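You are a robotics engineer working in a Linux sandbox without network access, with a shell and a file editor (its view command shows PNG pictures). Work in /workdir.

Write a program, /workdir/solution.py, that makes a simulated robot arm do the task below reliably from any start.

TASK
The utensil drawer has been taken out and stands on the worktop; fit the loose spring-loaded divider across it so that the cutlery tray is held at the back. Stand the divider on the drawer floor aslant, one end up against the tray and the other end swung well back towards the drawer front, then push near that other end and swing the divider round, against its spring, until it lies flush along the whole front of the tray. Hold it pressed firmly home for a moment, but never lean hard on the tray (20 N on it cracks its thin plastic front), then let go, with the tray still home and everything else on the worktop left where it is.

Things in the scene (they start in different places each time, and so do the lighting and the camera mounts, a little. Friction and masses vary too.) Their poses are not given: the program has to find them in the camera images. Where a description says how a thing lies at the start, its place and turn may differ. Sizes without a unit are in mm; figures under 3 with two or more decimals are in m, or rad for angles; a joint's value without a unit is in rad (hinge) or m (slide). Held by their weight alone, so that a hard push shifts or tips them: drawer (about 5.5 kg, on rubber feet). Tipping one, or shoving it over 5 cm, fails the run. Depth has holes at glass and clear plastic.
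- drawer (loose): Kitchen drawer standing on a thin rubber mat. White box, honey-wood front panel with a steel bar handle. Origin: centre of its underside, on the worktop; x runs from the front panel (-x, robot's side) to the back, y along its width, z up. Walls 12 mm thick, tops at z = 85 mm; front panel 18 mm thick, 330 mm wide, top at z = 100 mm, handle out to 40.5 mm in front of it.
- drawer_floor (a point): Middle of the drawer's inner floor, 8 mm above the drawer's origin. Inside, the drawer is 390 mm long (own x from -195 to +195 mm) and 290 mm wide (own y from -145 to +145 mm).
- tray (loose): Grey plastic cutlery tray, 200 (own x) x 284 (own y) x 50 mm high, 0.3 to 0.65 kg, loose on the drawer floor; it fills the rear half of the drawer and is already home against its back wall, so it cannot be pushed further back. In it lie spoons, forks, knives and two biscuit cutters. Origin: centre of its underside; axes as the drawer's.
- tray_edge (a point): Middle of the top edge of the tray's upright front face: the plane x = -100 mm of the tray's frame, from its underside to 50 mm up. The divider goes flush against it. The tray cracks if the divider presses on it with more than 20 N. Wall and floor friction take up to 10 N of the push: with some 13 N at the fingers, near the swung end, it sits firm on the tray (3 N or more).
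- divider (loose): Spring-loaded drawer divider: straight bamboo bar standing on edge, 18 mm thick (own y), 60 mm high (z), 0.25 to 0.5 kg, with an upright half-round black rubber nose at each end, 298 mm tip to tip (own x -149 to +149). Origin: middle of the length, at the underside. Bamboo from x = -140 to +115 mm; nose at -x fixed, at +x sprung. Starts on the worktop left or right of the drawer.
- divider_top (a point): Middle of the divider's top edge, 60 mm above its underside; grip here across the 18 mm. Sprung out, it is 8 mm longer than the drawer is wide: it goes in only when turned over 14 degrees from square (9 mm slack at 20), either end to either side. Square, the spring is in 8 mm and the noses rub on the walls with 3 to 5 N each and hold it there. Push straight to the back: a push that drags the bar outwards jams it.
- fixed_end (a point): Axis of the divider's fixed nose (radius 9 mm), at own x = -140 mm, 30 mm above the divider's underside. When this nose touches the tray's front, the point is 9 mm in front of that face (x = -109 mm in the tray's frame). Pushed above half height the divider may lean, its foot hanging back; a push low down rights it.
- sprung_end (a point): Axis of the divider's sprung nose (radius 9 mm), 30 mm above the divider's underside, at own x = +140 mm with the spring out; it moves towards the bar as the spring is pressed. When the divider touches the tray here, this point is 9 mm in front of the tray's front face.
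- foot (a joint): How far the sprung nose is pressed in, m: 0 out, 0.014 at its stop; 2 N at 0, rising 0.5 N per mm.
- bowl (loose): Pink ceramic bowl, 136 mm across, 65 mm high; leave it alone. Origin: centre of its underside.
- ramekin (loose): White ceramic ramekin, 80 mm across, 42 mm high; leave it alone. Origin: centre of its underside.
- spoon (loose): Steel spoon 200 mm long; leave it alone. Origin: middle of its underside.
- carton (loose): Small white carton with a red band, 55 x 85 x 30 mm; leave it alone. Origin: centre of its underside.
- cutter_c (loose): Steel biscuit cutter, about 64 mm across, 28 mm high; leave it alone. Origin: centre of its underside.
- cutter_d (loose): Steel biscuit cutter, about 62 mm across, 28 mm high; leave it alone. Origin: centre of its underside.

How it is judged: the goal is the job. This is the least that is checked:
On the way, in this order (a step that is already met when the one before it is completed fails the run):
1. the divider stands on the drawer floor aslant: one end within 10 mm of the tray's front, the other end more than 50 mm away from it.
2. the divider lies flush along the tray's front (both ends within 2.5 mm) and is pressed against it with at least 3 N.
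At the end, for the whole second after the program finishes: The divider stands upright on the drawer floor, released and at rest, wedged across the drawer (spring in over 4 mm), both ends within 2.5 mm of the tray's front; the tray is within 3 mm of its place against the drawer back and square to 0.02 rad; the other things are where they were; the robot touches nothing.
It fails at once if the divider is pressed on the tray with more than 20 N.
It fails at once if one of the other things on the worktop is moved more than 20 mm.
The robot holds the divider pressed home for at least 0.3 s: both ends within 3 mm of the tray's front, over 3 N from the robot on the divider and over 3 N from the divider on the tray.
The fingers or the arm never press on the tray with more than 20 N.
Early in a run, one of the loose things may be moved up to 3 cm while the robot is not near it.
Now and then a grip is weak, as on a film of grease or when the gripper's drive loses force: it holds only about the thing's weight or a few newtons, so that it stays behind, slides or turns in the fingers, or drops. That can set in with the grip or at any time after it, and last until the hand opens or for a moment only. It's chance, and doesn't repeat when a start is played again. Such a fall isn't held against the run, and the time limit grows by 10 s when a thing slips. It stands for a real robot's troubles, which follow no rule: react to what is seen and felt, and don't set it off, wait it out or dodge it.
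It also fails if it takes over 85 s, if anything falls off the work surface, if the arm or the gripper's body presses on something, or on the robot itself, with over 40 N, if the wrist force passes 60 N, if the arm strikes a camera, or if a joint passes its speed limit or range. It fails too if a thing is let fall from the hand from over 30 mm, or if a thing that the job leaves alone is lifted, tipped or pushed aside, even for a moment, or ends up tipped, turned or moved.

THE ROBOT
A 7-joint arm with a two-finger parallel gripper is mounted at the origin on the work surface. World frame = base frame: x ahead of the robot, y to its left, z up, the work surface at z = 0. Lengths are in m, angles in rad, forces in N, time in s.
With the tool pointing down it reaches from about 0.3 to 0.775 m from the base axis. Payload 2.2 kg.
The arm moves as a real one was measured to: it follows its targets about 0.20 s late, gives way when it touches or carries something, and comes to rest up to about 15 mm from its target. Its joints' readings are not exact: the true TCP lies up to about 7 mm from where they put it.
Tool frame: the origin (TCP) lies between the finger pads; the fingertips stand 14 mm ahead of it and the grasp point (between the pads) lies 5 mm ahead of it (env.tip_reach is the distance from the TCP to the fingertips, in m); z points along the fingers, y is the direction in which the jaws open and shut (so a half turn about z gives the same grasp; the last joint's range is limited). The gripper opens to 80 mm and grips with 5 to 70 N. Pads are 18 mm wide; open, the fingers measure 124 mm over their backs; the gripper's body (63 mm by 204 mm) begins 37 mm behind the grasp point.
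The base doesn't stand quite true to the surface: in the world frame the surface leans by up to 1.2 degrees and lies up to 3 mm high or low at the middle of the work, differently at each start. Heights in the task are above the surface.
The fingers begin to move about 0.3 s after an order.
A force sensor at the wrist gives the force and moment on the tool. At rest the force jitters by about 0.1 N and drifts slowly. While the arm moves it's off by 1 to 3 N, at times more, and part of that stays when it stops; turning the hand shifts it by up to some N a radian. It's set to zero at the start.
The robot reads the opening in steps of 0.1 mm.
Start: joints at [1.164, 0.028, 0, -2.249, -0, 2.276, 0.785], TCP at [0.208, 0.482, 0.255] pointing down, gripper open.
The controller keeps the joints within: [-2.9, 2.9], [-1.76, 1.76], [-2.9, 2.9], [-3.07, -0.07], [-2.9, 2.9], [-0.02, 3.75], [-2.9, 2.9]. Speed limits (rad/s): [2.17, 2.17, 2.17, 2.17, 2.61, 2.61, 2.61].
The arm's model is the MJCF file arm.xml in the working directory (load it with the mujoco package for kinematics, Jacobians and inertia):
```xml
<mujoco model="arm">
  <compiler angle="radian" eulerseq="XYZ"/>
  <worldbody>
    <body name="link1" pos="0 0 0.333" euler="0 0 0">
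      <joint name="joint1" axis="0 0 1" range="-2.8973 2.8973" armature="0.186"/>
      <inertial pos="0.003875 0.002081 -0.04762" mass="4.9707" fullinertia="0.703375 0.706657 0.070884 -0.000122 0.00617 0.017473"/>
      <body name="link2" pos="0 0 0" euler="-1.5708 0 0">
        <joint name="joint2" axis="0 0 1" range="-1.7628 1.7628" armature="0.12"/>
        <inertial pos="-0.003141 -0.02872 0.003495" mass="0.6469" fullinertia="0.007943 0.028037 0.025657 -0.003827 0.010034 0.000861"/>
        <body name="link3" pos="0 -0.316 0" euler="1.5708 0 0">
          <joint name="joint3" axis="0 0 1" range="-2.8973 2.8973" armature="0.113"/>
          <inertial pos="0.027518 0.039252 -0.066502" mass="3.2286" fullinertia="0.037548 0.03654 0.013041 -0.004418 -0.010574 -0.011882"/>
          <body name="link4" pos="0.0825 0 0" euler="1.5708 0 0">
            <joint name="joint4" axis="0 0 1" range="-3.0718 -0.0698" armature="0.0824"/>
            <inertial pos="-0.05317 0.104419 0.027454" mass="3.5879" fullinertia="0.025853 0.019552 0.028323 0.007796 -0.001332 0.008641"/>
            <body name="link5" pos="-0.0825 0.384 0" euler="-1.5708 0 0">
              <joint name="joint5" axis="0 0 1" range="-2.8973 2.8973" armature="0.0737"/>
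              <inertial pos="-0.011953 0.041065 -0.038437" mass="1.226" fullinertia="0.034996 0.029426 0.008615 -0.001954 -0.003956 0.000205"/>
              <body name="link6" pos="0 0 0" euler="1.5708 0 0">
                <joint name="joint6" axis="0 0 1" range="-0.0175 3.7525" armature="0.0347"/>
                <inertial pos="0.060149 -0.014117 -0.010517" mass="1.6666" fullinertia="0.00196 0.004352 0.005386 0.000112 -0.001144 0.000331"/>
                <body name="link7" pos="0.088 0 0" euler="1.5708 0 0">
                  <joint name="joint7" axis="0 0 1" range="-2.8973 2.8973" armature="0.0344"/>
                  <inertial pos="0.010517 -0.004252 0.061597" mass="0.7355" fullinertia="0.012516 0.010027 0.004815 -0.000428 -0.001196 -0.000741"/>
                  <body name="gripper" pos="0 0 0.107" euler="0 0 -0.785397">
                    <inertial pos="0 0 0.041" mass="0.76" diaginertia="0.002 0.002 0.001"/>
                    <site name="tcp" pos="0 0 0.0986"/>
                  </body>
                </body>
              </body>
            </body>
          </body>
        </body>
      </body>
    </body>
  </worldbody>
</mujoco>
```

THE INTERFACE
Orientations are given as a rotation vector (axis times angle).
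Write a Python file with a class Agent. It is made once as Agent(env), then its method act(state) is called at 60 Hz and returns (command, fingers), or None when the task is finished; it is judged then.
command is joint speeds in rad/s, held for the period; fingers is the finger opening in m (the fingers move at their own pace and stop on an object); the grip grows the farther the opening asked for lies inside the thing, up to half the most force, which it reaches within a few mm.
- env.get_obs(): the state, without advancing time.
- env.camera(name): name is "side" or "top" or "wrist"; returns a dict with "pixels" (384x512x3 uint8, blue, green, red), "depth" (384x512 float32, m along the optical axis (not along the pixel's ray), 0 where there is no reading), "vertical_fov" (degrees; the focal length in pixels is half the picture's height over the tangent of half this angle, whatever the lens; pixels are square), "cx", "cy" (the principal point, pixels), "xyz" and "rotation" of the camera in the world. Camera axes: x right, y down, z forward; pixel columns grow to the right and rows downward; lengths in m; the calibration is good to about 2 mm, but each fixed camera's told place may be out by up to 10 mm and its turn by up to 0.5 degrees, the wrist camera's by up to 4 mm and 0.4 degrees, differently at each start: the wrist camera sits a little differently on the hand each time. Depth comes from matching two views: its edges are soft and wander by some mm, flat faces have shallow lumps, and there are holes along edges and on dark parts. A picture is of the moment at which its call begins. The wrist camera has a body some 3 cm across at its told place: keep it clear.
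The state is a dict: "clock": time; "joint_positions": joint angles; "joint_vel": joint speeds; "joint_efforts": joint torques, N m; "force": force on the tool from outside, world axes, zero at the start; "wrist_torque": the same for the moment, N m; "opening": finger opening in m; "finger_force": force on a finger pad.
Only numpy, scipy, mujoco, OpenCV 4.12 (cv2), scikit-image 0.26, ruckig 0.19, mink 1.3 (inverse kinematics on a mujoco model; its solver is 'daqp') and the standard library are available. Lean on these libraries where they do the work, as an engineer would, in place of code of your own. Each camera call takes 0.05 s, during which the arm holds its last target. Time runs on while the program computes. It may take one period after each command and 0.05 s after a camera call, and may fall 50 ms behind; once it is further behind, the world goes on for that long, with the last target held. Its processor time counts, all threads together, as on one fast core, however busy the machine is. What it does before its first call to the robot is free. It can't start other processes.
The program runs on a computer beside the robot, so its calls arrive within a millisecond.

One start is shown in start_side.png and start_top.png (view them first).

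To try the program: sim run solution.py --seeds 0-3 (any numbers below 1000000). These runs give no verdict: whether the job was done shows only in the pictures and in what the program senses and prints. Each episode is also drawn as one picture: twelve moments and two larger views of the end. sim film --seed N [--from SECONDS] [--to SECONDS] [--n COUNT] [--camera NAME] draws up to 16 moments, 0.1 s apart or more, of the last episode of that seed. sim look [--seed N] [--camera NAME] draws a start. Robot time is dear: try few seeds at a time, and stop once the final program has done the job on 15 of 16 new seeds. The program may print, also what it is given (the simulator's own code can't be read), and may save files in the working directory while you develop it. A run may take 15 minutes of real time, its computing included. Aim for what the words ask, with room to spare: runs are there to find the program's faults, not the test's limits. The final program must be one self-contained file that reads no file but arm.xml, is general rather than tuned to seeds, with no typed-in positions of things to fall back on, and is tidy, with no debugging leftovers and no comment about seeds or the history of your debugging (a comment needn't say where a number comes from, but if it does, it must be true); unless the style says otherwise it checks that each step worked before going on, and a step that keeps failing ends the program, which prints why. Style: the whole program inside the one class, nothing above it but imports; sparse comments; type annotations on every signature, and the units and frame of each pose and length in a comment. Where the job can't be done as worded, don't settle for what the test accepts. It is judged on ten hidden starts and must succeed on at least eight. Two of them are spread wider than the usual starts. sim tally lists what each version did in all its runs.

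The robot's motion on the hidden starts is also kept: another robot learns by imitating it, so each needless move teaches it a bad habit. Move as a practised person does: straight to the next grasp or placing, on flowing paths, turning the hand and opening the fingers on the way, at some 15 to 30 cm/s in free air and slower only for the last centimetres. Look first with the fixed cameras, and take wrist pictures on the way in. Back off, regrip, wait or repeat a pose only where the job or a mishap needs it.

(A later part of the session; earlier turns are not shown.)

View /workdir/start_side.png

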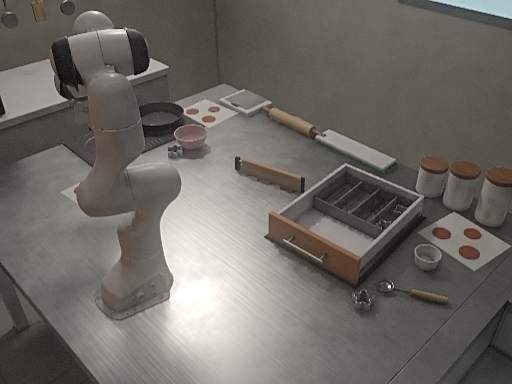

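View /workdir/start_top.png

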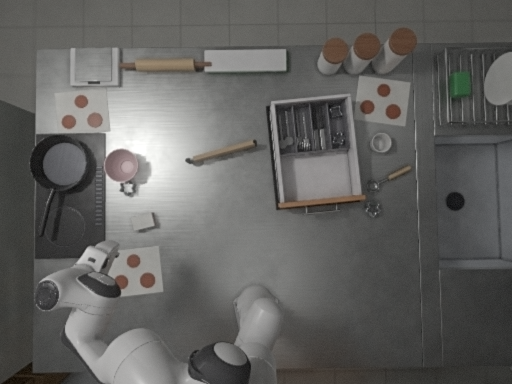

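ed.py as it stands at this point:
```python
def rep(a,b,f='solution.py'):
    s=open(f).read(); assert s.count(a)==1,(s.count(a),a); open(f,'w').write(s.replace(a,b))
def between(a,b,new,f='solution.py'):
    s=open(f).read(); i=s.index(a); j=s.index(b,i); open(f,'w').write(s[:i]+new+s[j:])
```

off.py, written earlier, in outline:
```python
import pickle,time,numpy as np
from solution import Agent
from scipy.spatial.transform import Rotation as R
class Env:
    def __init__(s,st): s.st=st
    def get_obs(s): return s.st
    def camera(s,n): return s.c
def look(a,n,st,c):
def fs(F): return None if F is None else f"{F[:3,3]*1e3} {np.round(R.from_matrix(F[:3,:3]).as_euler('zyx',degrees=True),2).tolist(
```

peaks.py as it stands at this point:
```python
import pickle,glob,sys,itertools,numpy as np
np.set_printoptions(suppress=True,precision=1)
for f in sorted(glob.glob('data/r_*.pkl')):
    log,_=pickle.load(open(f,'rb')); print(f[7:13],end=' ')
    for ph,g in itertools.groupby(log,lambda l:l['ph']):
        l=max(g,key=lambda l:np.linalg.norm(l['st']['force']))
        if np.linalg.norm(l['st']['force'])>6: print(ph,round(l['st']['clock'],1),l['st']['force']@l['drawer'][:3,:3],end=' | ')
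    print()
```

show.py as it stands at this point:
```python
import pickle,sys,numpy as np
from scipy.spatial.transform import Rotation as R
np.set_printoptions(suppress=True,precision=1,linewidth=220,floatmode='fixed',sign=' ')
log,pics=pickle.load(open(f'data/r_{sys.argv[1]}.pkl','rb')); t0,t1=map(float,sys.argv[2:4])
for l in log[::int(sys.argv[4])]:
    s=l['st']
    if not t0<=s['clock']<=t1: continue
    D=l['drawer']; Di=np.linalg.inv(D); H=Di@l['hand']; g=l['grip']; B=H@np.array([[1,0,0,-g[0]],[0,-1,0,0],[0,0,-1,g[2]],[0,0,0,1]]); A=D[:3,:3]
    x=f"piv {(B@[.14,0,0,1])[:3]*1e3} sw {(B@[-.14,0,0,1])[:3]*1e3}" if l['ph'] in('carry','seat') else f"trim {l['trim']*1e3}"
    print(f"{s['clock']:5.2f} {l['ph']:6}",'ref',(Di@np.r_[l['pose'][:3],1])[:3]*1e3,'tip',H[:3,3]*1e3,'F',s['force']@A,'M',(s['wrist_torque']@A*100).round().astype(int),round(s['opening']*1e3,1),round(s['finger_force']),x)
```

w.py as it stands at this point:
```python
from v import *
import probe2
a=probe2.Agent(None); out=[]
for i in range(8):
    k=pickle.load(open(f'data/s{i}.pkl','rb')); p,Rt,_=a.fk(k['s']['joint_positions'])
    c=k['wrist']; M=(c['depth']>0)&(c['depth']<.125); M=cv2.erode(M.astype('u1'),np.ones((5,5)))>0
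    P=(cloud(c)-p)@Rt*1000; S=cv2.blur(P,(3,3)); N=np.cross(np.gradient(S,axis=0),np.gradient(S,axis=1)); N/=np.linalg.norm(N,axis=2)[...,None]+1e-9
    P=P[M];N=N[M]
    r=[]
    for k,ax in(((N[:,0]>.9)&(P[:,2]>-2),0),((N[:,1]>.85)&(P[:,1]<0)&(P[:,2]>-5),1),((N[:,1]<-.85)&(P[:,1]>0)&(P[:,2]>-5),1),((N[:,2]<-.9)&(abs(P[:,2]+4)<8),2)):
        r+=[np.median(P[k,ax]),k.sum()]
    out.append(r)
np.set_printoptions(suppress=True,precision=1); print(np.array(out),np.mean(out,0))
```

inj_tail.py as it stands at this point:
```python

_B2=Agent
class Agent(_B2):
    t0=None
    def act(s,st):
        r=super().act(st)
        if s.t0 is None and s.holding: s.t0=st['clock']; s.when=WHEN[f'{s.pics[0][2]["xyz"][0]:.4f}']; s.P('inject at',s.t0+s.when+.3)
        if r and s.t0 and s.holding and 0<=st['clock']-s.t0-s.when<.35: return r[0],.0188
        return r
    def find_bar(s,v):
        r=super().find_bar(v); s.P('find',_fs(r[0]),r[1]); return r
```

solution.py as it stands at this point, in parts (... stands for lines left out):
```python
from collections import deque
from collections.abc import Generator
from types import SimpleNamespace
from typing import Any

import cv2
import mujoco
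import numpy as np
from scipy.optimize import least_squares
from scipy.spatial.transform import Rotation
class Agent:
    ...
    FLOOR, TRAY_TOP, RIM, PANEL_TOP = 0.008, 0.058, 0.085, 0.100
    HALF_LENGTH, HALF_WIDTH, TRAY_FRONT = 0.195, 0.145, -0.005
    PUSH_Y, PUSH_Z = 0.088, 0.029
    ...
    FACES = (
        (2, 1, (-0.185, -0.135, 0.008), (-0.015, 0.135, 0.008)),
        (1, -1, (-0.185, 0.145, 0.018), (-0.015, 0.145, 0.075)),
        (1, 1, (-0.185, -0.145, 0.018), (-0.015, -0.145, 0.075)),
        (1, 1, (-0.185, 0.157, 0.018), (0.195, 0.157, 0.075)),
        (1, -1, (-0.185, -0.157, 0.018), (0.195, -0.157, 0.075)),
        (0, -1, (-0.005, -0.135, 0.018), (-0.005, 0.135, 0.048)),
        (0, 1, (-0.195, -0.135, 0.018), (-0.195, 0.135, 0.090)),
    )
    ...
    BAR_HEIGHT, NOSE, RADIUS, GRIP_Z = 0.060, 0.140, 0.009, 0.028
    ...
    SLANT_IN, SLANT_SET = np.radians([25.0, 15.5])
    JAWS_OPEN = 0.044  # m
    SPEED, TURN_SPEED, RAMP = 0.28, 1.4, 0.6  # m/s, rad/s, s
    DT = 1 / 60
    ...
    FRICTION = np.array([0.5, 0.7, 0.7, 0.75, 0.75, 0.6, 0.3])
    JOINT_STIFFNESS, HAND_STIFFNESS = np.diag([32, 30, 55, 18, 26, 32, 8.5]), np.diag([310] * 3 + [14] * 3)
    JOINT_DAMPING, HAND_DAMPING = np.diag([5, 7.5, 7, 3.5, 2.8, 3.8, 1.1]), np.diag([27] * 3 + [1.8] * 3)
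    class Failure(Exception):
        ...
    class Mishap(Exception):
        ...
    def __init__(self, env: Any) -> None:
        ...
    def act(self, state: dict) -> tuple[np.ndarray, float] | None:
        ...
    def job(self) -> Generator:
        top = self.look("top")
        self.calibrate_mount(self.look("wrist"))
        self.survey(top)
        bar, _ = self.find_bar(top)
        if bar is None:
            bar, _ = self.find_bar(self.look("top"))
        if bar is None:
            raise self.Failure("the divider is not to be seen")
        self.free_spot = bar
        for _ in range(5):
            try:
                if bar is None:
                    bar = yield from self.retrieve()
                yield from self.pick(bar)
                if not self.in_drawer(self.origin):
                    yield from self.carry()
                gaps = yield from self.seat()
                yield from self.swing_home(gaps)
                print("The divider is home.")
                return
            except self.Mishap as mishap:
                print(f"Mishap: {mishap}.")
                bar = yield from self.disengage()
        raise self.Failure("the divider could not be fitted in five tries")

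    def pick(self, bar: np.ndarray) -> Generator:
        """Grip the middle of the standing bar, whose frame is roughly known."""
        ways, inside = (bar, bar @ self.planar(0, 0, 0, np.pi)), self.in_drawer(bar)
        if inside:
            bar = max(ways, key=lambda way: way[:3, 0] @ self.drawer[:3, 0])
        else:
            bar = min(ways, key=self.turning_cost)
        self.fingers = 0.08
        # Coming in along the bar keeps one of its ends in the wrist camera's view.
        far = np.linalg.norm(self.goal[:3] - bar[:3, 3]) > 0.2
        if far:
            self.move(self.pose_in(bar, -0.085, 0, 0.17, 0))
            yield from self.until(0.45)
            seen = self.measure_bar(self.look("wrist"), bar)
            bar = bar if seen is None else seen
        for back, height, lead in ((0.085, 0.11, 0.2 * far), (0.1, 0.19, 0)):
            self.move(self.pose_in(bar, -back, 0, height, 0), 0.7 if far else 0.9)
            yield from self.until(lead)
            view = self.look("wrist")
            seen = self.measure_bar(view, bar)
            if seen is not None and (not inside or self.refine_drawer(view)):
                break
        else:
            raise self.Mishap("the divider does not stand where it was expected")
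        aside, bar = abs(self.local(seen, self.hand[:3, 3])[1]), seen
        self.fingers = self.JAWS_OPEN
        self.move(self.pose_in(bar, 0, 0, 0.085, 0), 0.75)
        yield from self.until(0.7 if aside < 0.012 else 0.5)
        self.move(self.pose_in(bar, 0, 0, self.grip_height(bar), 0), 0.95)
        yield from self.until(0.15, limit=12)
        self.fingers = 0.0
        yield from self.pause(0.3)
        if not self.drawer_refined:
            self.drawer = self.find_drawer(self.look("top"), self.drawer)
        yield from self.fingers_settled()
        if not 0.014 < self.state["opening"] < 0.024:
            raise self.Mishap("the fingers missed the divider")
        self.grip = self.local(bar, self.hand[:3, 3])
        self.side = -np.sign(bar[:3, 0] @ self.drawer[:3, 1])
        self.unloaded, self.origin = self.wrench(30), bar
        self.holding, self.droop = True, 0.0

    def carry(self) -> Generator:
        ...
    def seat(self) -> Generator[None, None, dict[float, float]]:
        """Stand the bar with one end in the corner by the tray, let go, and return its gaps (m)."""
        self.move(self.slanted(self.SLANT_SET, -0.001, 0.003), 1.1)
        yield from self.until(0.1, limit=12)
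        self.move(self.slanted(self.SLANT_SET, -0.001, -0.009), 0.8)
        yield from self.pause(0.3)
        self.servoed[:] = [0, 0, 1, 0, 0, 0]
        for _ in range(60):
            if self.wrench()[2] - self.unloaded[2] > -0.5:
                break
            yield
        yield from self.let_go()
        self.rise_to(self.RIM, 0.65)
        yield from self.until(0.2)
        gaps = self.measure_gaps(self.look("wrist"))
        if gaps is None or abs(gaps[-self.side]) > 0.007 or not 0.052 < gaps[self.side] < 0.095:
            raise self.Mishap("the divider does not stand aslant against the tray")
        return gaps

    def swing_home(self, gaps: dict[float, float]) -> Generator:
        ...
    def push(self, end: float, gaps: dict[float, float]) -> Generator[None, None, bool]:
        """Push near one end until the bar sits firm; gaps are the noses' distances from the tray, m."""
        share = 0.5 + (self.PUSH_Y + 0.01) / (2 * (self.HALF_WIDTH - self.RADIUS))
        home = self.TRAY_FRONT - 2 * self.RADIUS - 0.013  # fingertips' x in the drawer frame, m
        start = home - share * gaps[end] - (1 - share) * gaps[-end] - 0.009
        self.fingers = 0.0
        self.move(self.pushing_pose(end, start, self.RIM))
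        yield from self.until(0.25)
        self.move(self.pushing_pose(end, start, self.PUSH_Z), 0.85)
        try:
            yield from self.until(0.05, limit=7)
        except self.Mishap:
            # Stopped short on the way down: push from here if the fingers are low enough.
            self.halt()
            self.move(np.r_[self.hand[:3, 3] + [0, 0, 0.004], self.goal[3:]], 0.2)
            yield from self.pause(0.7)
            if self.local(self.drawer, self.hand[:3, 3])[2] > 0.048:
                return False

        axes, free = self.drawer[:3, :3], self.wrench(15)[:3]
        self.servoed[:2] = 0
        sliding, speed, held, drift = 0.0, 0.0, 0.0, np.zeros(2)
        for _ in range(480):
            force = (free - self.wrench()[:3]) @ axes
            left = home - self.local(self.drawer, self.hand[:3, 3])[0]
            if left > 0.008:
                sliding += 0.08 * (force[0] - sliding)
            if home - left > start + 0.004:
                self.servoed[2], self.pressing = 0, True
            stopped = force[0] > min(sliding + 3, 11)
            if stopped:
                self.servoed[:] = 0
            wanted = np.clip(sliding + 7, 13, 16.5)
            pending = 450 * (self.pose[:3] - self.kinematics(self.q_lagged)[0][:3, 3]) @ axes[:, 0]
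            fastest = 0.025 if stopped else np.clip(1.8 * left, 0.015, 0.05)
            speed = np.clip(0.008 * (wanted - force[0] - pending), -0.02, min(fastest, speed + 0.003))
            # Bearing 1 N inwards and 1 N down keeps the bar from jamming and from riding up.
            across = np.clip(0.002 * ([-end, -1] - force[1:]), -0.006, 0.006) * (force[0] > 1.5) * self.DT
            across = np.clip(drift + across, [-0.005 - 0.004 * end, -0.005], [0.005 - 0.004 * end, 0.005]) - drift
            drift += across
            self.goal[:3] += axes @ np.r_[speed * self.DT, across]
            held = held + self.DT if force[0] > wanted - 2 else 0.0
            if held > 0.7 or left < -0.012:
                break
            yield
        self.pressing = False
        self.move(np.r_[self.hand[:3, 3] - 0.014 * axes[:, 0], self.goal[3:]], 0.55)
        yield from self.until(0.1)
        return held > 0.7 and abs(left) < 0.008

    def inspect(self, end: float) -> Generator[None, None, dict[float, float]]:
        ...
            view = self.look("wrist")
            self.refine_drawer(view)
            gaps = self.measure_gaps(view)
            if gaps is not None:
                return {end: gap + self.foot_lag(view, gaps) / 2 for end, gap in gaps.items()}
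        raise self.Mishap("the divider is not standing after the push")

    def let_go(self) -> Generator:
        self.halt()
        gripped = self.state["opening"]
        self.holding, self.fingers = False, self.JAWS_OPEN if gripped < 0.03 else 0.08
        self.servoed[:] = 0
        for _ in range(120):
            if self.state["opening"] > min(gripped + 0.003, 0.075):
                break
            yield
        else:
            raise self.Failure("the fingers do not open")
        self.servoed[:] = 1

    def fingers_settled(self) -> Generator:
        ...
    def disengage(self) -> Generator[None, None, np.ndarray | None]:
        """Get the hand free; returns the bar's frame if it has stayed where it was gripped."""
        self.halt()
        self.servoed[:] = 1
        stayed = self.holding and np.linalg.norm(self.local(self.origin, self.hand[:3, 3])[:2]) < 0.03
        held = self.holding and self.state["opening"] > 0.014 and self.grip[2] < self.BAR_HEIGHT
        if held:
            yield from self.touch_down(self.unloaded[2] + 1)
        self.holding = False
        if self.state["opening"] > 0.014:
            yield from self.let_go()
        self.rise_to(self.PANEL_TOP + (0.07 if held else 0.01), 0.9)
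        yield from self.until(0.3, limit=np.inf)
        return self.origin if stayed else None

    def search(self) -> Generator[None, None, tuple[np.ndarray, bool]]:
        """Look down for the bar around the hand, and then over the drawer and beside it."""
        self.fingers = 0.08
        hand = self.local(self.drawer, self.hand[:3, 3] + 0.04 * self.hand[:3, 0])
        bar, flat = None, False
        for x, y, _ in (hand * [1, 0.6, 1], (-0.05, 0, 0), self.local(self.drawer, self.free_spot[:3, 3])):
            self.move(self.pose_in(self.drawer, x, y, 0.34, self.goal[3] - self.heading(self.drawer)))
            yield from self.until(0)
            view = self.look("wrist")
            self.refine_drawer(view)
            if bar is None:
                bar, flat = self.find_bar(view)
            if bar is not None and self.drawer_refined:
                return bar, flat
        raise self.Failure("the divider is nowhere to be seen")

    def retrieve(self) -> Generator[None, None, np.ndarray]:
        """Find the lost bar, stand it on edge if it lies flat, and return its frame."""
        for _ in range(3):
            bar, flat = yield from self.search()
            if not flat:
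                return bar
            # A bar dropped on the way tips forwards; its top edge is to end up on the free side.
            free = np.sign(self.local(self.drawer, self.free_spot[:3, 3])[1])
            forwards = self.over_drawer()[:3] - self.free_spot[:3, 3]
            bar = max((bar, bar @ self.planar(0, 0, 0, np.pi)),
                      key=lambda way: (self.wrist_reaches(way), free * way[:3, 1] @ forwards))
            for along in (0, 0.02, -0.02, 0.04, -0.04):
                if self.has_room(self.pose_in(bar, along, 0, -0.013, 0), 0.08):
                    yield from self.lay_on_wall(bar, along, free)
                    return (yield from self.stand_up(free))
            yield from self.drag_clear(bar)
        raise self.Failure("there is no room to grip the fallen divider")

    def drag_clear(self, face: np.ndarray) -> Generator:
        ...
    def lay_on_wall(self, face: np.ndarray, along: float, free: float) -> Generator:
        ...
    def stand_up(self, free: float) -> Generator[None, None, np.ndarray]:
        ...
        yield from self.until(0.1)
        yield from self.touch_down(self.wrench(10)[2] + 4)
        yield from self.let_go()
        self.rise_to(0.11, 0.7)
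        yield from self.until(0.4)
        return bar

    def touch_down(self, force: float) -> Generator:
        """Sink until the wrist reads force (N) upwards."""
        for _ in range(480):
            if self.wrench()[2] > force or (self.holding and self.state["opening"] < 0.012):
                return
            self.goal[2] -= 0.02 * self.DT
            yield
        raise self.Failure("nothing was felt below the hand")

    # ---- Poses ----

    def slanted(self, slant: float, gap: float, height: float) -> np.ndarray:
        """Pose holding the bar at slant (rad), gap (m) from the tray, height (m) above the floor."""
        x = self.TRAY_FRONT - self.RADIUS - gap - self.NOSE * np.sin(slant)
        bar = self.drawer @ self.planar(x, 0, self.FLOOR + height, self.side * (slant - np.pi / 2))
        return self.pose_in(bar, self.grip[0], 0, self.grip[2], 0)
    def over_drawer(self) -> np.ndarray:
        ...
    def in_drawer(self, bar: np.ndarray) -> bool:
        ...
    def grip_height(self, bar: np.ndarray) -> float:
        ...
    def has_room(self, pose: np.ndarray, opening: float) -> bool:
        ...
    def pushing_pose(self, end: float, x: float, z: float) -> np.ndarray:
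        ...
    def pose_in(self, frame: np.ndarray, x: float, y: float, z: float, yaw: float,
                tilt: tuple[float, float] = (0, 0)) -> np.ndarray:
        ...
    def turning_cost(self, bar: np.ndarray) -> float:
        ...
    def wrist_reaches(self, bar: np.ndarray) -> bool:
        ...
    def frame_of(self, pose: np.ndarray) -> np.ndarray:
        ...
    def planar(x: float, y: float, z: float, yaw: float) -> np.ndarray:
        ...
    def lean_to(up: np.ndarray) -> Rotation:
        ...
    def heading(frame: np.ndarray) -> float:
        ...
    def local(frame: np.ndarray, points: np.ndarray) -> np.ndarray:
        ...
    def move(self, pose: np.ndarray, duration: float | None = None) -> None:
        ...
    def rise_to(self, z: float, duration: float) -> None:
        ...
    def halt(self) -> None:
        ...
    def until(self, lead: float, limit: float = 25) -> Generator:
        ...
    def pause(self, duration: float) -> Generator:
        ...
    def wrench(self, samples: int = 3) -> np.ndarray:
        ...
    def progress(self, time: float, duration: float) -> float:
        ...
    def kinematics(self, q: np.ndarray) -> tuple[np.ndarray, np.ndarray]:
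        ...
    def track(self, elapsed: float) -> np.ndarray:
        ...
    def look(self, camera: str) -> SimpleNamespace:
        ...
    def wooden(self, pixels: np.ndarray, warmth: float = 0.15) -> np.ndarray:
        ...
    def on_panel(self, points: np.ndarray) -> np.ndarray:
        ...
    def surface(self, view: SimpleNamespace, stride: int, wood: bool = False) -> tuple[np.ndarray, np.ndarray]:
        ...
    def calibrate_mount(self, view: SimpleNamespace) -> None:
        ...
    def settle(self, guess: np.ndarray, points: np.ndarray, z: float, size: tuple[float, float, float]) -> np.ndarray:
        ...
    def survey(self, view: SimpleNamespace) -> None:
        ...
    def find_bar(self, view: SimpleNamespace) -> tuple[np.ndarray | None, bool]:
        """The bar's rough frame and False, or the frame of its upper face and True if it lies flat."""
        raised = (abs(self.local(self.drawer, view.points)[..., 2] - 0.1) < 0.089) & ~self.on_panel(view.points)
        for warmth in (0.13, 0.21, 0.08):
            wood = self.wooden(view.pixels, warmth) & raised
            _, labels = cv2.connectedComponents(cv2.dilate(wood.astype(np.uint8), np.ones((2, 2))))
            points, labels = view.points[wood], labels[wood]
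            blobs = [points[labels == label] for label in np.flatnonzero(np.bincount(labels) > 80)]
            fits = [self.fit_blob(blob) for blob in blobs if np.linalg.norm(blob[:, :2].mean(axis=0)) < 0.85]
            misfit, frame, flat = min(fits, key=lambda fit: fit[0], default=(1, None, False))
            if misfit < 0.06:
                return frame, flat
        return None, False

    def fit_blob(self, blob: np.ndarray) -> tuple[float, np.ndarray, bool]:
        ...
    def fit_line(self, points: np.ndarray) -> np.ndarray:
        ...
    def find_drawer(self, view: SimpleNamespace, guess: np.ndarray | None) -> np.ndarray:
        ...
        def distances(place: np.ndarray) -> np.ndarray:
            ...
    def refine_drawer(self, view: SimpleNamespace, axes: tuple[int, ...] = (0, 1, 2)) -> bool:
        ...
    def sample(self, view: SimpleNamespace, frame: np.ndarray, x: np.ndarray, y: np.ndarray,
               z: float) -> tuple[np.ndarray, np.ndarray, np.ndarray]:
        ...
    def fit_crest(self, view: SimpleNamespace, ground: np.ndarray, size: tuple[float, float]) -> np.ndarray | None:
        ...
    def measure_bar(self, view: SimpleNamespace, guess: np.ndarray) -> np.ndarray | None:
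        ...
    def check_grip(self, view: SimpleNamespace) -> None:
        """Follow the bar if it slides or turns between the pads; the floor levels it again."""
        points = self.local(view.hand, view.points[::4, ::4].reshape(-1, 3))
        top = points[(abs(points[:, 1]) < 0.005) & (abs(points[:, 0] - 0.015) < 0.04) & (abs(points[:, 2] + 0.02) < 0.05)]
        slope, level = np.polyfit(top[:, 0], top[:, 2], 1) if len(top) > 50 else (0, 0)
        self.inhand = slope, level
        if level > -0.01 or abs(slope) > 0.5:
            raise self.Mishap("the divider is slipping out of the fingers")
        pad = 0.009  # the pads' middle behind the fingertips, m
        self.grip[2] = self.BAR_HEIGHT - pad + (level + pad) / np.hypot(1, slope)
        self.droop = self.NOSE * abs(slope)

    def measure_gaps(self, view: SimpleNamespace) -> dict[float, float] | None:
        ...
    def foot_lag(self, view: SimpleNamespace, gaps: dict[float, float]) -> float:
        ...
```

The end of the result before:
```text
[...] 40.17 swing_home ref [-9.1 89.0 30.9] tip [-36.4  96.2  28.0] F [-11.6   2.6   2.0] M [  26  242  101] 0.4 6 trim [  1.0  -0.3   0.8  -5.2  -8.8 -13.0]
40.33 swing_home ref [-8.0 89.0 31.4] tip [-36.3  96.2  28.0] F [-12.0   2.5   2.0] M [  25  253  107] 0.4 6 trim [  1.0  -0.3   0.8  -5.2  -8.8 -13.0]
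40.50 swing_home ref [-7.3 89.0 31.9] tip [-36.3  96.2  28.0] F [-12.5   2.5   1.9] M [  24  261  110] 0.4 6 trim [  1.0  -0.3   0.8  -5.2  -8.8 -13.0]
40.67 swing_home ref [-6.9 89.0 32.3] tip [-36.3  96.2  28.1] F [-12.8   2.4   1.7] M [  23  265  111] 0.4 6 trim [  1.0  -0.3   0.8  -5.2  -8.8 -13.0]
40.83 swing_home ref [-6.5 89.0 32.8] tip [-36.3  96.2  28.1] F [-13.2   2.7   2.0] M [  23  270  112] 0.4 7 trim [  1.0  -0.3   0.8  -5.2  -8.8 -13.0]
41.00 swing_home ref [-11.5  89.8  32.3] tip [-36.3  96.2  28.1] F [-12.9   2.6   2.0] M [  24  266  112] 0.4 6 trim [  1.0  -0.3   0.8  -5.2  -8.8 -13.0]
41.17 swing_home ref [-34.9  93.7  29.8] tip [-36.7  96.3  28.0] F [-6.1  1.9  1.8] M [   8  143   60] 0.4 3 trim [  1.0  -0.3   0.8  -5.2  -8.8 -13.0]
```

```bash
cd /workdir; python - <<'E'
from ed import *
between("        self.move(self.slanted(self.SLANT_SET, -0.001, 0.003), 1.1)","        yield from self.let_go()",'''        self.move(self.slanted(self.SLANT_SET, -0.001, 0.002), 1.1)
        yield from self.until(0.1, limit=12)
        yield from self.touch_down(self.unloaded[2], 0.011)
''')
between("    def touch_down","    # ---- Poses",'''''')
rep("    def let_go(self)",'''    def touch_down(self, force: float, speed: float = 0.018) -> Generator:
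        """Sink at speed (m/s) until the wrist reads force (N) upwards."""
        for _ in range(round(0.16 / speed / self.DT)):
            if self.wrench()[2] > force and not self.strokes or self.holding and self.state["opening"] < 0.012:
                return
            self.goal[2] -= speed * self.DT
            yield
        raise self.Failure("nothing was felt below the hand")

    def let_go(self)''')
rep("self.touch_down(self.unloaded[2] + 1)","self.touch_down(self.unloaded[2] + 1, 0.03)")
rep('''        self.halt()
        self.servoed[:] = 1
        stayed''','''        self.halt()
        self.servoed[:] = 1
        self.rise_to(self.local(self.drawer, self.hand[:3, 3])[2], 0.2)
        stayed''')
rep('''        for x, y, _ in (hand * [1, 0.6, 1], (-0.05, 0, 0), self.local(self.drawer, self.free_spot[:3, 3])):
            self.move(self.pose_in(self.drawer, x, y, 0.34,''','''        spot = self.local(self.drawer, self.free_spot[:3, 3])
        for x, y in (hand[:2] * [1, 0.8], (-0.05, 0.3 * np.sign(spot[1])), (-0.05, 0), spot[:2]):
            self.move(self.pose_in(self.drawer, x, y, 0.38,''')
rep("((0.085, 0.11, 0.2 * far), (0.1, 0.19, 0))","((0.085, 0.11, 0.2) if far else (0.085, 0.135, 0), (0.1, 0.19, 0))")
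rep("        self.inhand = slope, level\n","")
rep('self.find_bar(self.look("top"))','self.find_bar(self.look("side"))')
rep("bar = max(ways, key=lambda way: way[:3, 0] @ self.drawer[:3, 0])","bar = ways[0] if bar[:3, 0] @ self.drawer[:3, 0] > 0 else ways[1]")
between("            bar = max((bar, bar @","            for along in",'''            ways = bar, bar @ self.planar(0, 0, 0, np.pi)
            merits = [(self.wrist_reaches(way), free * way[:3, 1] @ forwards) for way in ways]
            bar = ways[merits.index(max(merits))]
''')
rep("key=lambda fit: fit[0]","key=itemgetter(0)"); rep("from types","from operator import itemgetter\nfrom types")
rep("A bar dropped on the way tips forwards;","A bar dropped on the way most likely tipped forwards;")
rep("; its top edge is to end up on the free side.","; its top edge is to face the free side.")
E
cat > off4.py <<'E'
from off import *
for i in range(8):
    k=pickle.load(open(f'data/s{i}.pkl','rb')); a=Agent(Env(k['s'])); v=look(a,'top',k['s'],k['top']); a.survey(v); print(fs(a.find_bar(v)[0]),fs(a.find_bar(look(a,'side',k['s'],k['side']))[0]))
E
python off4.py
cat > inj2_tail.py <<'E'

_B3=Agent
class Agent(_B3):
    n=0
    def key(s): return f'{s.pics[0][2]["xyz"][0]:.4f}'
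    def slanted(s,sl,gap,h):   # pivot left 6 mm short of the tray
        return super().slanted(sl,gap+(.0055 if s.key()=='0.3604' and gap<0 else 0),h)
    def has_room(s,p,o):       # force the drag
        return False if s.key()=='0.3988' and o>.07 and not s.n else super().has_room(p,o)
    def drag_clear(s,f):
        s.n=1; s.P('drag'); yield from super().drag_clear(f)
    def measure_bar(s,*a):     # 18 mm error along the bar: an end lands on the wall
        r=super().measure_bar(*a)
        return r@s.planar(-.018,0,0,0) if r is not None and s.key()=='0.4307' and s.t0 is None else r
E
(cat solution.py dbg_tail.py inj_tail.py inj2_tail.py; echo "WHEN={'0.3988':1.1,'0.3604':99,'0.4307':99}") > inj.py; sim run inj.py --seeds 0,6,7 | grep -v "drawer [TF]"; python peaks.py | grep -E "3988|3604|4307"
```

```text
[ 522.5 -108.7    1.9] [-62.09, 0.36, 1.23] [337.5 287.4  32.5] [82.22, -0.12, 2.26]
[523.1 222.3  -5.5] [-17.23, -0.18, -0.02] [542.  199.1  30.5] [-15.22, 1.3, -0.04]
[ 591.9 -249.5    2.8] [37.36, -0.28, 0.83] [ 585.2 -248.5   -1. ] [37.69, -0.04, 0.65]
[572.5 165.7  -0.4] [39.24, -0.12, -0.79] [569.8 163.3  -8.8] [40.88, -1.45, 0.31]
[ 531.2 -227.6   -5.1] [-72.25, 0.88, 0.08] [368.5 359.8 -12.3] [74.73, 2.28, -4.28]
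[562.6 266.5  -7. ] [50.77, -0.38, 1.5] [569.6 284.4   7.6] [50.89, 1.96, -1.42]
[ 539.6 -272.1    1.9] [-71.33, 0.62, -0.5] None
[605.6 314.1   5.2] [-30.28, -0.92, 0.83] [595.6 326.   49.2] [-30.94, 1.98, -2.45]
seed 0: ran (54.28 s, 0.12 s of it while the program computed)
  peaks (forces smoothed over 0.04 s; joint_speed as a share of its limit): {'wrist_N': 13.72, 'joint_speed': 0.71}
  printed:
    0.00 find [ 522.5 -108.7    1.9] [-62.09, 0.36, 1.23] False
    3.04 bar None tipz 0.178
    3.61 bar [ 516.5 -120.     3. ] [118.37, -0.65, -0.24] tipz 0.141
    5.24 inject at 6.641699999999999
    Mishap: the divider slipped out of the fingers.
    9.22 find [465.  -46.1  24. ] [-75.0, -0.66, 1.13] True
    9.22 drag
    16.04 find [458.8 -82.7  23.7] [-77.03, -0.72, 0.34] True
    Mishap: the divider slipped out of the fingers.
    22.09 find [466.  -80.6  24.3] [-76.85, -0.71, 0.28] True
    38.08 bar [537.2 -45.5   6.6] [-8.39, -0.92, 0.86] tipz 0.14
    45.36 gaps 1.0 {-1.0: 0.7, 1.0: 75.2}
    52.86 gaps 1.0 {-1.0: 0.6, 1.0: 0.7}
    The divider is home.
    data/r_0.3988.pkl
seed 6: ran (29.01 s, 0.07 s of it while the program computed)
  peaks (forces smoothed over 0.04 s; joint_speed as a share of its limit): {'wrist_N': 32.72, 'joint_speed': 0.69}
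  printed:
    0.00 find [ 539.6 -272.1    1.9] [-71.33, 0.62, -0.5] False
    3.59 bar None tipz 0.179
    4.16 bar [ 561.7 -266.1    1.7] [108.61, 0.15, -0.85] tipz 0.145
    5.99 inject at 105.29169999999999
    Mishap: the hand met something on its way.
    12.51 find [463.6 138.4  49.7] [65.11, -6.35, 13.64] False
    13.57 bar [460.5 149.8  52.6] [65.15, -0.18, 16.48] tipz 0.263
    14.12 bar [458.8 148.6  51.5] [65.16, 0.02, 16.19] tipz 0.169
    20.12 gaps -1.0 {-1.0: 73.8, 1.0: 1.7}
    27.66 gaps -1.0 {-1.0: -0.1, 1.0: 0.1}
    The divider is home.
    data/r_0.4307.pkl
seed 7: ran (19.43 s, 0.05 s of it while the program computed)
  peaks (forces smoothed over 0.04 s; joint_speed as a share of its limit): {'wrist_N': 12.68, 'joint_speed': 0.7}
  printed:
    0.00 find [605.6 314.1   5.2] [-30.28, -0.92, 0.83] False
    1.57 bar None tipz 0.192
    2.13 bar [627.5 313.3  11.5] [-29.58, -1.36, 1.39] tipz 0.146
    3.77 inject at 103.0667
    10.28 gaps 1.0 {-1.0: 2.4, 1.0: 80.6}
    18.08 gaps 1.0 {-1.0: 0.8, 1.0: -0.4}
    The divider is home.
    data/r_0.3604.pkl
seed 0 drawn, picture: /workdir/pics/film_39_0.png
seed 6 drawn, picture: /workdir/pics/film_39_6.png
seed 7 drawn, picture: /workdir/pics/film_39_7.png
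3 run
0.3604 carry 4.2 [ 0.3 -0.8 -6.1] | seat 8.4 [-0.1 -1.  -6. ] | swing_home 16.2 [-13.    0.9   1.9] | 
0.3988 carry 5.6 [-1.3 -0.4 -5.9] | retrieve 12.7 [-3.4 -0.4  9. ] | retrieve 29.1 [-6.9 -3.6 20.7] | carry 41.5 [ 2.2 -1.7 -6.7] | seat 44.6 [-5.5 -4.6  1.1] | swing_home 50.2 [-11.3  -4.    7.2] | 
0.4307 disengage 10.0 [-17.9 -10.   59.5] | swing_home 25.7 [-12.8  -0.4   3.5] |
```

```bash
cd /workdir; cat > mom.py <<'E'
import pickle,glob,numpy as np
for f in sorted(glob.glob('data/r_*.pkl')):
    log,_=pickle.load(open(f,'rb')); o=[]
    for l in log:
        p=np.linalg.inv(l['drawer'])@l['hand'][:,3]
        if l['ph'] in('carry','seat') and l['st']['finger_force']>20 and abs(p[1])<.03 and .05<p[2]<.145:
            H=l['hand']; o.append([p[2]*1e3]+[100*(l['st']['wrist_torque']-np.cross(L*H[:3,2],l['st']['force']))@H[:3,1] for L in(0,.1,.2)])
        elif len(o)>20: break
    o=np.array(o); s=(o[4:]+o[3:-1]+o[2:-2]+o[1:-3]+o[:-4])/5; print(f,abs(s-o[:10].mean(0)).max(0)[1:].round())
    if '4307' in f: print(s[::3].T.round())
E
python mom.py
```

```text
data/r_0.3604.pkl [10.  6. 15.]
data/r_0.3790.pkl [ 9. 13. 22.]
data/r_0.3865.pkl [ 7.  6. 10.]
data/r_0.3884.pkl [11. 11. 15.]
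data/r_0.3922.pkl [1. 3. 4.]
data/r_0.3961.pkl [65. 39. 29.]
data/r_0.3988.pkl [ 7. 11. 19.]
data/r_0.4074.pkl [23. 11. 13.]
data/r_0.4183.pkl [14. 10. 16.]
data/r_0.4307.pkl [15. 29. 56.]
[[143. 135. 129. 124. 120. 116. 111. 107. 102.  98.  93.  88.  82.  75.]
 [ -4.   1.   1.  -2.  -5. -11. -17. -12.  -1.   2.  -2. -10. -14. -16.]
 [  2.  -3.  -7.  -9.  -9.  -8.  -8.   7.  23.  26.  22.  15.   9.   7.]
 [  8.  -7. -15. -15. -13.  -5.   1.  26.  47.  50.  47.  40.  31.  30.]]
```

```bash
cd /workdir; python show.py 0.3961 13.0 15.8 5 | cut -c1-180; python show.py 0.4307 9.0 10.4 4 | cut -c1-120
```

```text
13.07 carry  ref [-75.0  20.4 167.0] tip [-56.1  60.6 166.4] F [-0.4  0.6 -3.6] M [ -4 -12  -1] 17.7 35 piv [ 27.1 -52.3 121.0] sw [-138.9  173.1  123.0]
13.15 carry  ref [-79.5   9.7 167.0] tip [-64.5  41.3 165.7] F [-0.9  1.0 -2.8] M [-17  -4  -1] 17.7 35 piv [ 11.6 -76.5 120.3] sw [-140.3  158.7  122.2]
13.28 carry  ref [-79.6   1.2 165.9] tip [-73.1  16.5 164.4] F [-0.5 -0.3 -4.1] M [-25   4  -3] 17.7 35 piv [  -5.9 -106.6  119.1] sw [-139.9  139.3  120.9]
13.37 carry  ref [-81.0  -1.0 165.2] tip [-76.4   9.7 165.0] F [-0.9  0.3 -3.5] M [-13  -1   0] 17.7 35 piv [ -12.4 -115.2  120.0] sw [-140.0  134.0  121.2]
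13.45 carry  ref [-81.9  -0.8 163.0] tip [-77.7   6.0 166.0] F [-1.0 -0.4 -3.5] M [-8 -7 -1] 17.7 35 piv [ -15.9 -120.1  121.2] sw [-138.9  131.4  121.9]
13.53 carry  ref [-82.8  -0.1 158.9] tip [-79.1   3.6 166.1] F [-1.1  0.9 -3.7] M [-2  1 -1] 17.7 35 piv [ -18.7 -123.2  121.5] sw [-138.9  129.7  122.0]
13.62 carry  ref [-83.3   0.4 152.4] tip [-81.2   2.1 164.5] F [-0.8  0.3 -3.3] M [-3 -7 -1] 17.7 35 piv [ -21.6 -124.9  119.5] sw [-140.4  128.6  120.6]
13.70 carry  ref [-83.4   0.5 143.8] tip [-83.4   0.8 160.3] F [-1.0  0.3 -3.9] M [-4 -3 -1] 17.7 35 piv [ -24.3 -126.5  115.3] sw [-142.4  127.4  116.6]
13.83 carry  ref [-82.7   0.9 134.0] tip [-84.0  -0.2 148.7] F [-0.0 -0.2 -4.5] M [-8 -6 -1] 17.7 35 piv [ -25.4 -127.8  103.7] sw [-142.3  126.6  104.7]
13.92 carry  ref [-83.0   0.7 123.7] tip [-83.6   0.1 140.9] F [-1.1  0.4 -3.7] M [-6 -6 -1] 17.7 35 piv [ -24.8 -127.4   95.8] sw [-142.0  126.9   96.9]
14.00 carry  ref [-83.4   0.5 113.4] tip [-82.5   0.9 133.8] F [-0.5  0.2 -3.5] M [ -2 -10  -1] 17.7 35 piv [ -23.4 -126.4   88.8] sw [-141.3  127.6   89.8]
14.08 seat   ref [-83.4   0.4 103.0] tip [-81.9   1.3 126.0] F [ 0.3  0.6 -3.5] M [ -1 -11  -1] 17.7 35 piv [ -22.2 -125.8   81.2] sw [-141.2  127.6   81.7]
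14.17 seat   ref [-83.3   0.4  92.7] tip [-82.1   0.9 117.4] F [ 0.1  0.6 -1.8] M [-1 -8  0] 17.7 35 piv [ -22.1 -126.2   72.9] sw [-141.7  127.0   72.8]
14.25 seat   ref [-82.5   0.5  82.5] tip [-82.8  -0.0 107.9] F [-0.7 -0.2 -2.0] M [-5 -9  0] 17.7 35 piv [ -23.0 -127.2   63.5] sw [-142.1  126.2   63.3]
14.33 seat   ref [-80.7   0.5  73.3] tip [-83.6  -0.6  97.5] F [-1.4  0.1 -3.2] M [-7 -5 -1] 17.7 35 piv [ -24.6 -128.2   53.0] sw [-142.2  125.9   52.9]
14.42 seat   ref [-77.7   0.5  65.8] tip [-83.7  -0.2  86.5] F [-1.5  0.6 -4.5] M [-5 -2 -1] 17.7 35 piv [ -25.5 -128.1   41.9] sw [-141.6  126.7   42.0]
14.50 seat   ref [-73.7   0.5  60.4] tip [-82.2   0.5  76.3] F [-1.6  1.8 -5.6] M [-3  0 -1] 17.7 35 piv [ -24.9 -127.7   31.6] sw [-139.2  127.9   32.0]
14.58 seat   ref [-69.0   0.5  57.2] tip [-79.0   1.0  68.3] F [-1.4  1.5 -4.8] M [-3 -3  0] 17.7 35 piv [ -23.1 -127.9   23.6] sw [-134.6  129.0   23.9]
14.67 seat   ref [-64.0   0.5  55.8] tip [-74.6   1.2  62.9] F [-0.4  0.5 -4.2] M [-3 -6  0] 17.7 35 piv [ -20.8 -128.6   18.3] sw [-128.0  130.0   18.4]
14.75 seat   ref [-59.4   0.5  55.5] tip [-69.7   1.0  60.0] F [-0.2  0.5 -4.7] M [-1 -9  0] 17.7 35 piv [ -18.7 -130.0   15.6] sw [-120.3  130.9   15.4]
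14.83 seat   ref [-55.6   0.5  55.5] tip [-65.1   0.2  58.7] F [-0.6  0.7 -3.9] M [-1 -8 -1] 17.7 35 piv [ -17.2 -132.1   14.6] sw [-112.5  131.2   13.8]
14.92 seat   ref [-52.8   0.5  55.5] tip [-60.7  -0.7  58.0] F [-0.6  0.7 -3.7] M [ -6 -10  -1] 17.7 35 piv [ -15.8 -134.1   14.2] sw [-105.0  131.4   12.8]
15.00 seat   ref [-51.3   0.5  55.5] tip [-57.3  -0.9  57.1] F [-0.2 -0.2 -3.1] M [ -5 -10  -2] 17.7 35 piv [ -15.1 -135.1   13.1] sw [-98.9 132.1  12.1]
15.08 seat   ref [-50.6   0.5  55.5] tip [-54.7  -0.4  55.9] F [-0.9  0.3 -3.2] M [-7  1 -9] 17.7 35 piv [ -14.7 -135.2   11.6] sw [-94.5 133.2  11.1]
15.17 seat   ref [-50.6   0.5  55.4] tip [-52.9   0.1  55.0] F [-1.7  0.5 -3.4] M [-12   8 -13] 17.7 35 piv [ -14.5 -135.1   10.6] sw [-91.1 134.2  10.4]
15.25 seat   ref [-50.6   0.5  54.7] tip [-51.9   0.4  54.9] F [-1.7  1.2 -3.6] M [ -1  15 -17] 17.7 35 piv [ -14.3 -135.0   10.5] sw [-89.2 134.7  10.3]
15.33 seat   ref [-50.6   0.5  53.2] tip [-51.7   0.5  55.0] F [-1.9  1.0 -3.5] M [ -1  17 -13] 17.7 35 piv [ -14.3 -135.1   10.6] sw [-88.9 134.8  10.3]
15.42 seat   ref [-50.6   0.5  51.0] tip [-51.8   0.5  54.8] F [-1.3  0.3 -3.0] M [-16   8 -13] 17.7 35 piv [ -14.4 -135.0   10.4] sw [-89.0 134.9  10.1]
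15.50 seat   ref [-50.6   0.5  48.5] tip [-52.1   0.7  53.9] F [-0.9  0.4 -3.4] M [-10   1  -6] 17.7 35 piv [ -14.7 -134.8    9.4] sw [-89.3 135.1   9.5]
15.58 seat   ref [-50.6   0.5  46.7] tip [-52.3   0.9  52.2] F [-7.1  5.2 18.4] M [113 125  -1] 17.7 35 piv [ -15.0 -134.6    7.5] sw [-89.5 135.3   7.9]
15.67 seat   ref [-50.6   0.5  46.7] tip [-52.0   0.7  52.3] F [-3.0  2.0  2.1] M [ 37  42 -10] 17.7 35 piv [ -14.7 -134.7    7.6] sw [-89.2 135.2   8.0]
15.75 seat   ref [-50.6   0.5  46.7] tip [-52.0   0.7  52.3] F [-3.1  2.1  2.0] M [36 41 -9] 17.7 35 piv [ -14.7 -134.7    7.6] sw [-89.2 135.2   8.0]
 9.06 carry  ref [-83.5  -0.7 140.7] tip [-83.2  -7.5 148.6] F [ 0.2 -0.7 -2.1] M [-10  -1  -1] 17.9 35 piv [-23.8 120.1
 9.12 carry  ref [-83.5  -0.7 135.1] tip [-83.6  -4.8 147.1] F [ 0.0 -0.0 -1.9] M [-9 -2 -1] 17.9 35 piv [-24.1 122.8 11
 9.19 carry  ref [-83.5  -0.7 128.4] tip [-84.3  -1.4 144.0] F [-0.0 -0.4 -1.3] M [-3  1 -1] 17.9 35 piv [-25.0 126.3 11
 9.31 carry  ref [-84.8  -3.3 119.4] tip [-86.4   0.4 133.6] F [ 0.5  0.8 -1.7] M [ 5  5  0] 17.9 35 piv [-27.8 128.2 10
 9.38 carry  ref [-84.5  -2.8 111.5] tip [-86.4   0.3 127.0] F [ 1.3  0.3 -2.9] M [-1  3  1] 17.9 35 piv [-27.7 128.0  9
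 9.44 carry  ref [-84.0  -1.5 103.8] tip [-85.7  -1.4 121.4] F [ 0.2  0.7 -2.7] M [-3  1  0] 17.9 35 piv [-26.5 126.2  9
 9.51 carry  ref [-83.6  -0.6  96.0] tip [-84.5  -3.4 115.8] F [-0.8 -0.4 -3.1] M [-13   1  -2] 17.9 35 piv [-24.3 123.7
 9.57 carry  ref [-83.6  -0.4  87.9] tip [-83.3  -4.3 109.7] F [-0.7 -0.6 -2.7] M [-15   1  -1] 17.9 35 piv [-22.5 122.7
 9.64 seat   ref [-83.5  -0.5  79.6] tip [-81.8  -3.9 103.5] F [-1.1 -2.2  0.5] M [-4  0  1] 17.9 35 piv [-21.2 123.3  7
 9.71 seat   ref [-83.2  -0.5  71.4] tip [-80.2  -3.0  97.8] F [-1.3 -1.7  1.0] M [-1 -2  4] 17.9 35 piv [-19.9 124.5  7
 9.78 seat   ref [-82.3  -0.6  63.4] tip [-79.8  -1.6  91.4] F [-0.2 -2.3  1.9] M [-12 -10  -7] 17.9 35 piv [-19.8 126.0
 9.84 seat   ref [-80.8  -0.6  56.1] tip [-80.5  -0.8  83.7] F [-0.5 -2.7  1.7] M [-23 -19 -18] 17.9 35 piv [-20.8 126.9
 9.91 seat   ref [-78.5  -0.7  49.9] tip [-81.3  -0.8  74.9] F [-0.5 -2.2  1.2] M [-27 -19 -24] 17.9 35 piv [-21.7 126.9
 9.97 disengage ref [-76.3  -0.7  45.6] tip [-81.4  -1.1  65.6] F [-9.5 -5.4 37.9] M [-82 186 -26] 17.9 35 trim [ 0.8  4
10.04 disengage ref [-76.3  -0.7  50.1] tip [-77.5  -0.8  65.5] F [-4.3 -4.7 15.3] M [-95 102   6] 17.9 35 trim [ 0.2  4
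10.11 disengage ref [-76.3  -0.7  59.3] tip [-75.6  -0.6  65.7] F [-3.1 -4.3 13.7] M [-80  80 -19] 17.9 35 trim [-0.7  5
10.18 disengage ref [-76.3  -0.7  59.6] tip [-75.3  -0.6  66.0] F [-1.6 -4.4  6.9] M [-76  39 -33] 17.9 35 trim [-1.4  5
10.24 disengage ref [-76.3  -0.7  59.6] tip [-75.5  -0.7  65.7] F [ 0.3 -3.4 13.4] M [-54 -11 -33] 17.9 35 trim [-1.4  5
10.31 disengage ref [-76.3  -0.7  59.6] tip [-75.4  -0.7  65.7] F [-0.2 -3.3 11.9] M [-47   4 -31] 17.9 35 trim [-1.4  5
10.38 disengage ref [-76.3  -0.7  59.6] tip [-75.4  -0.7  65.8] F [-0.6 -3.1 11.5] M [-49  13 -31] 17.9 35 trim [-1.4  5
```

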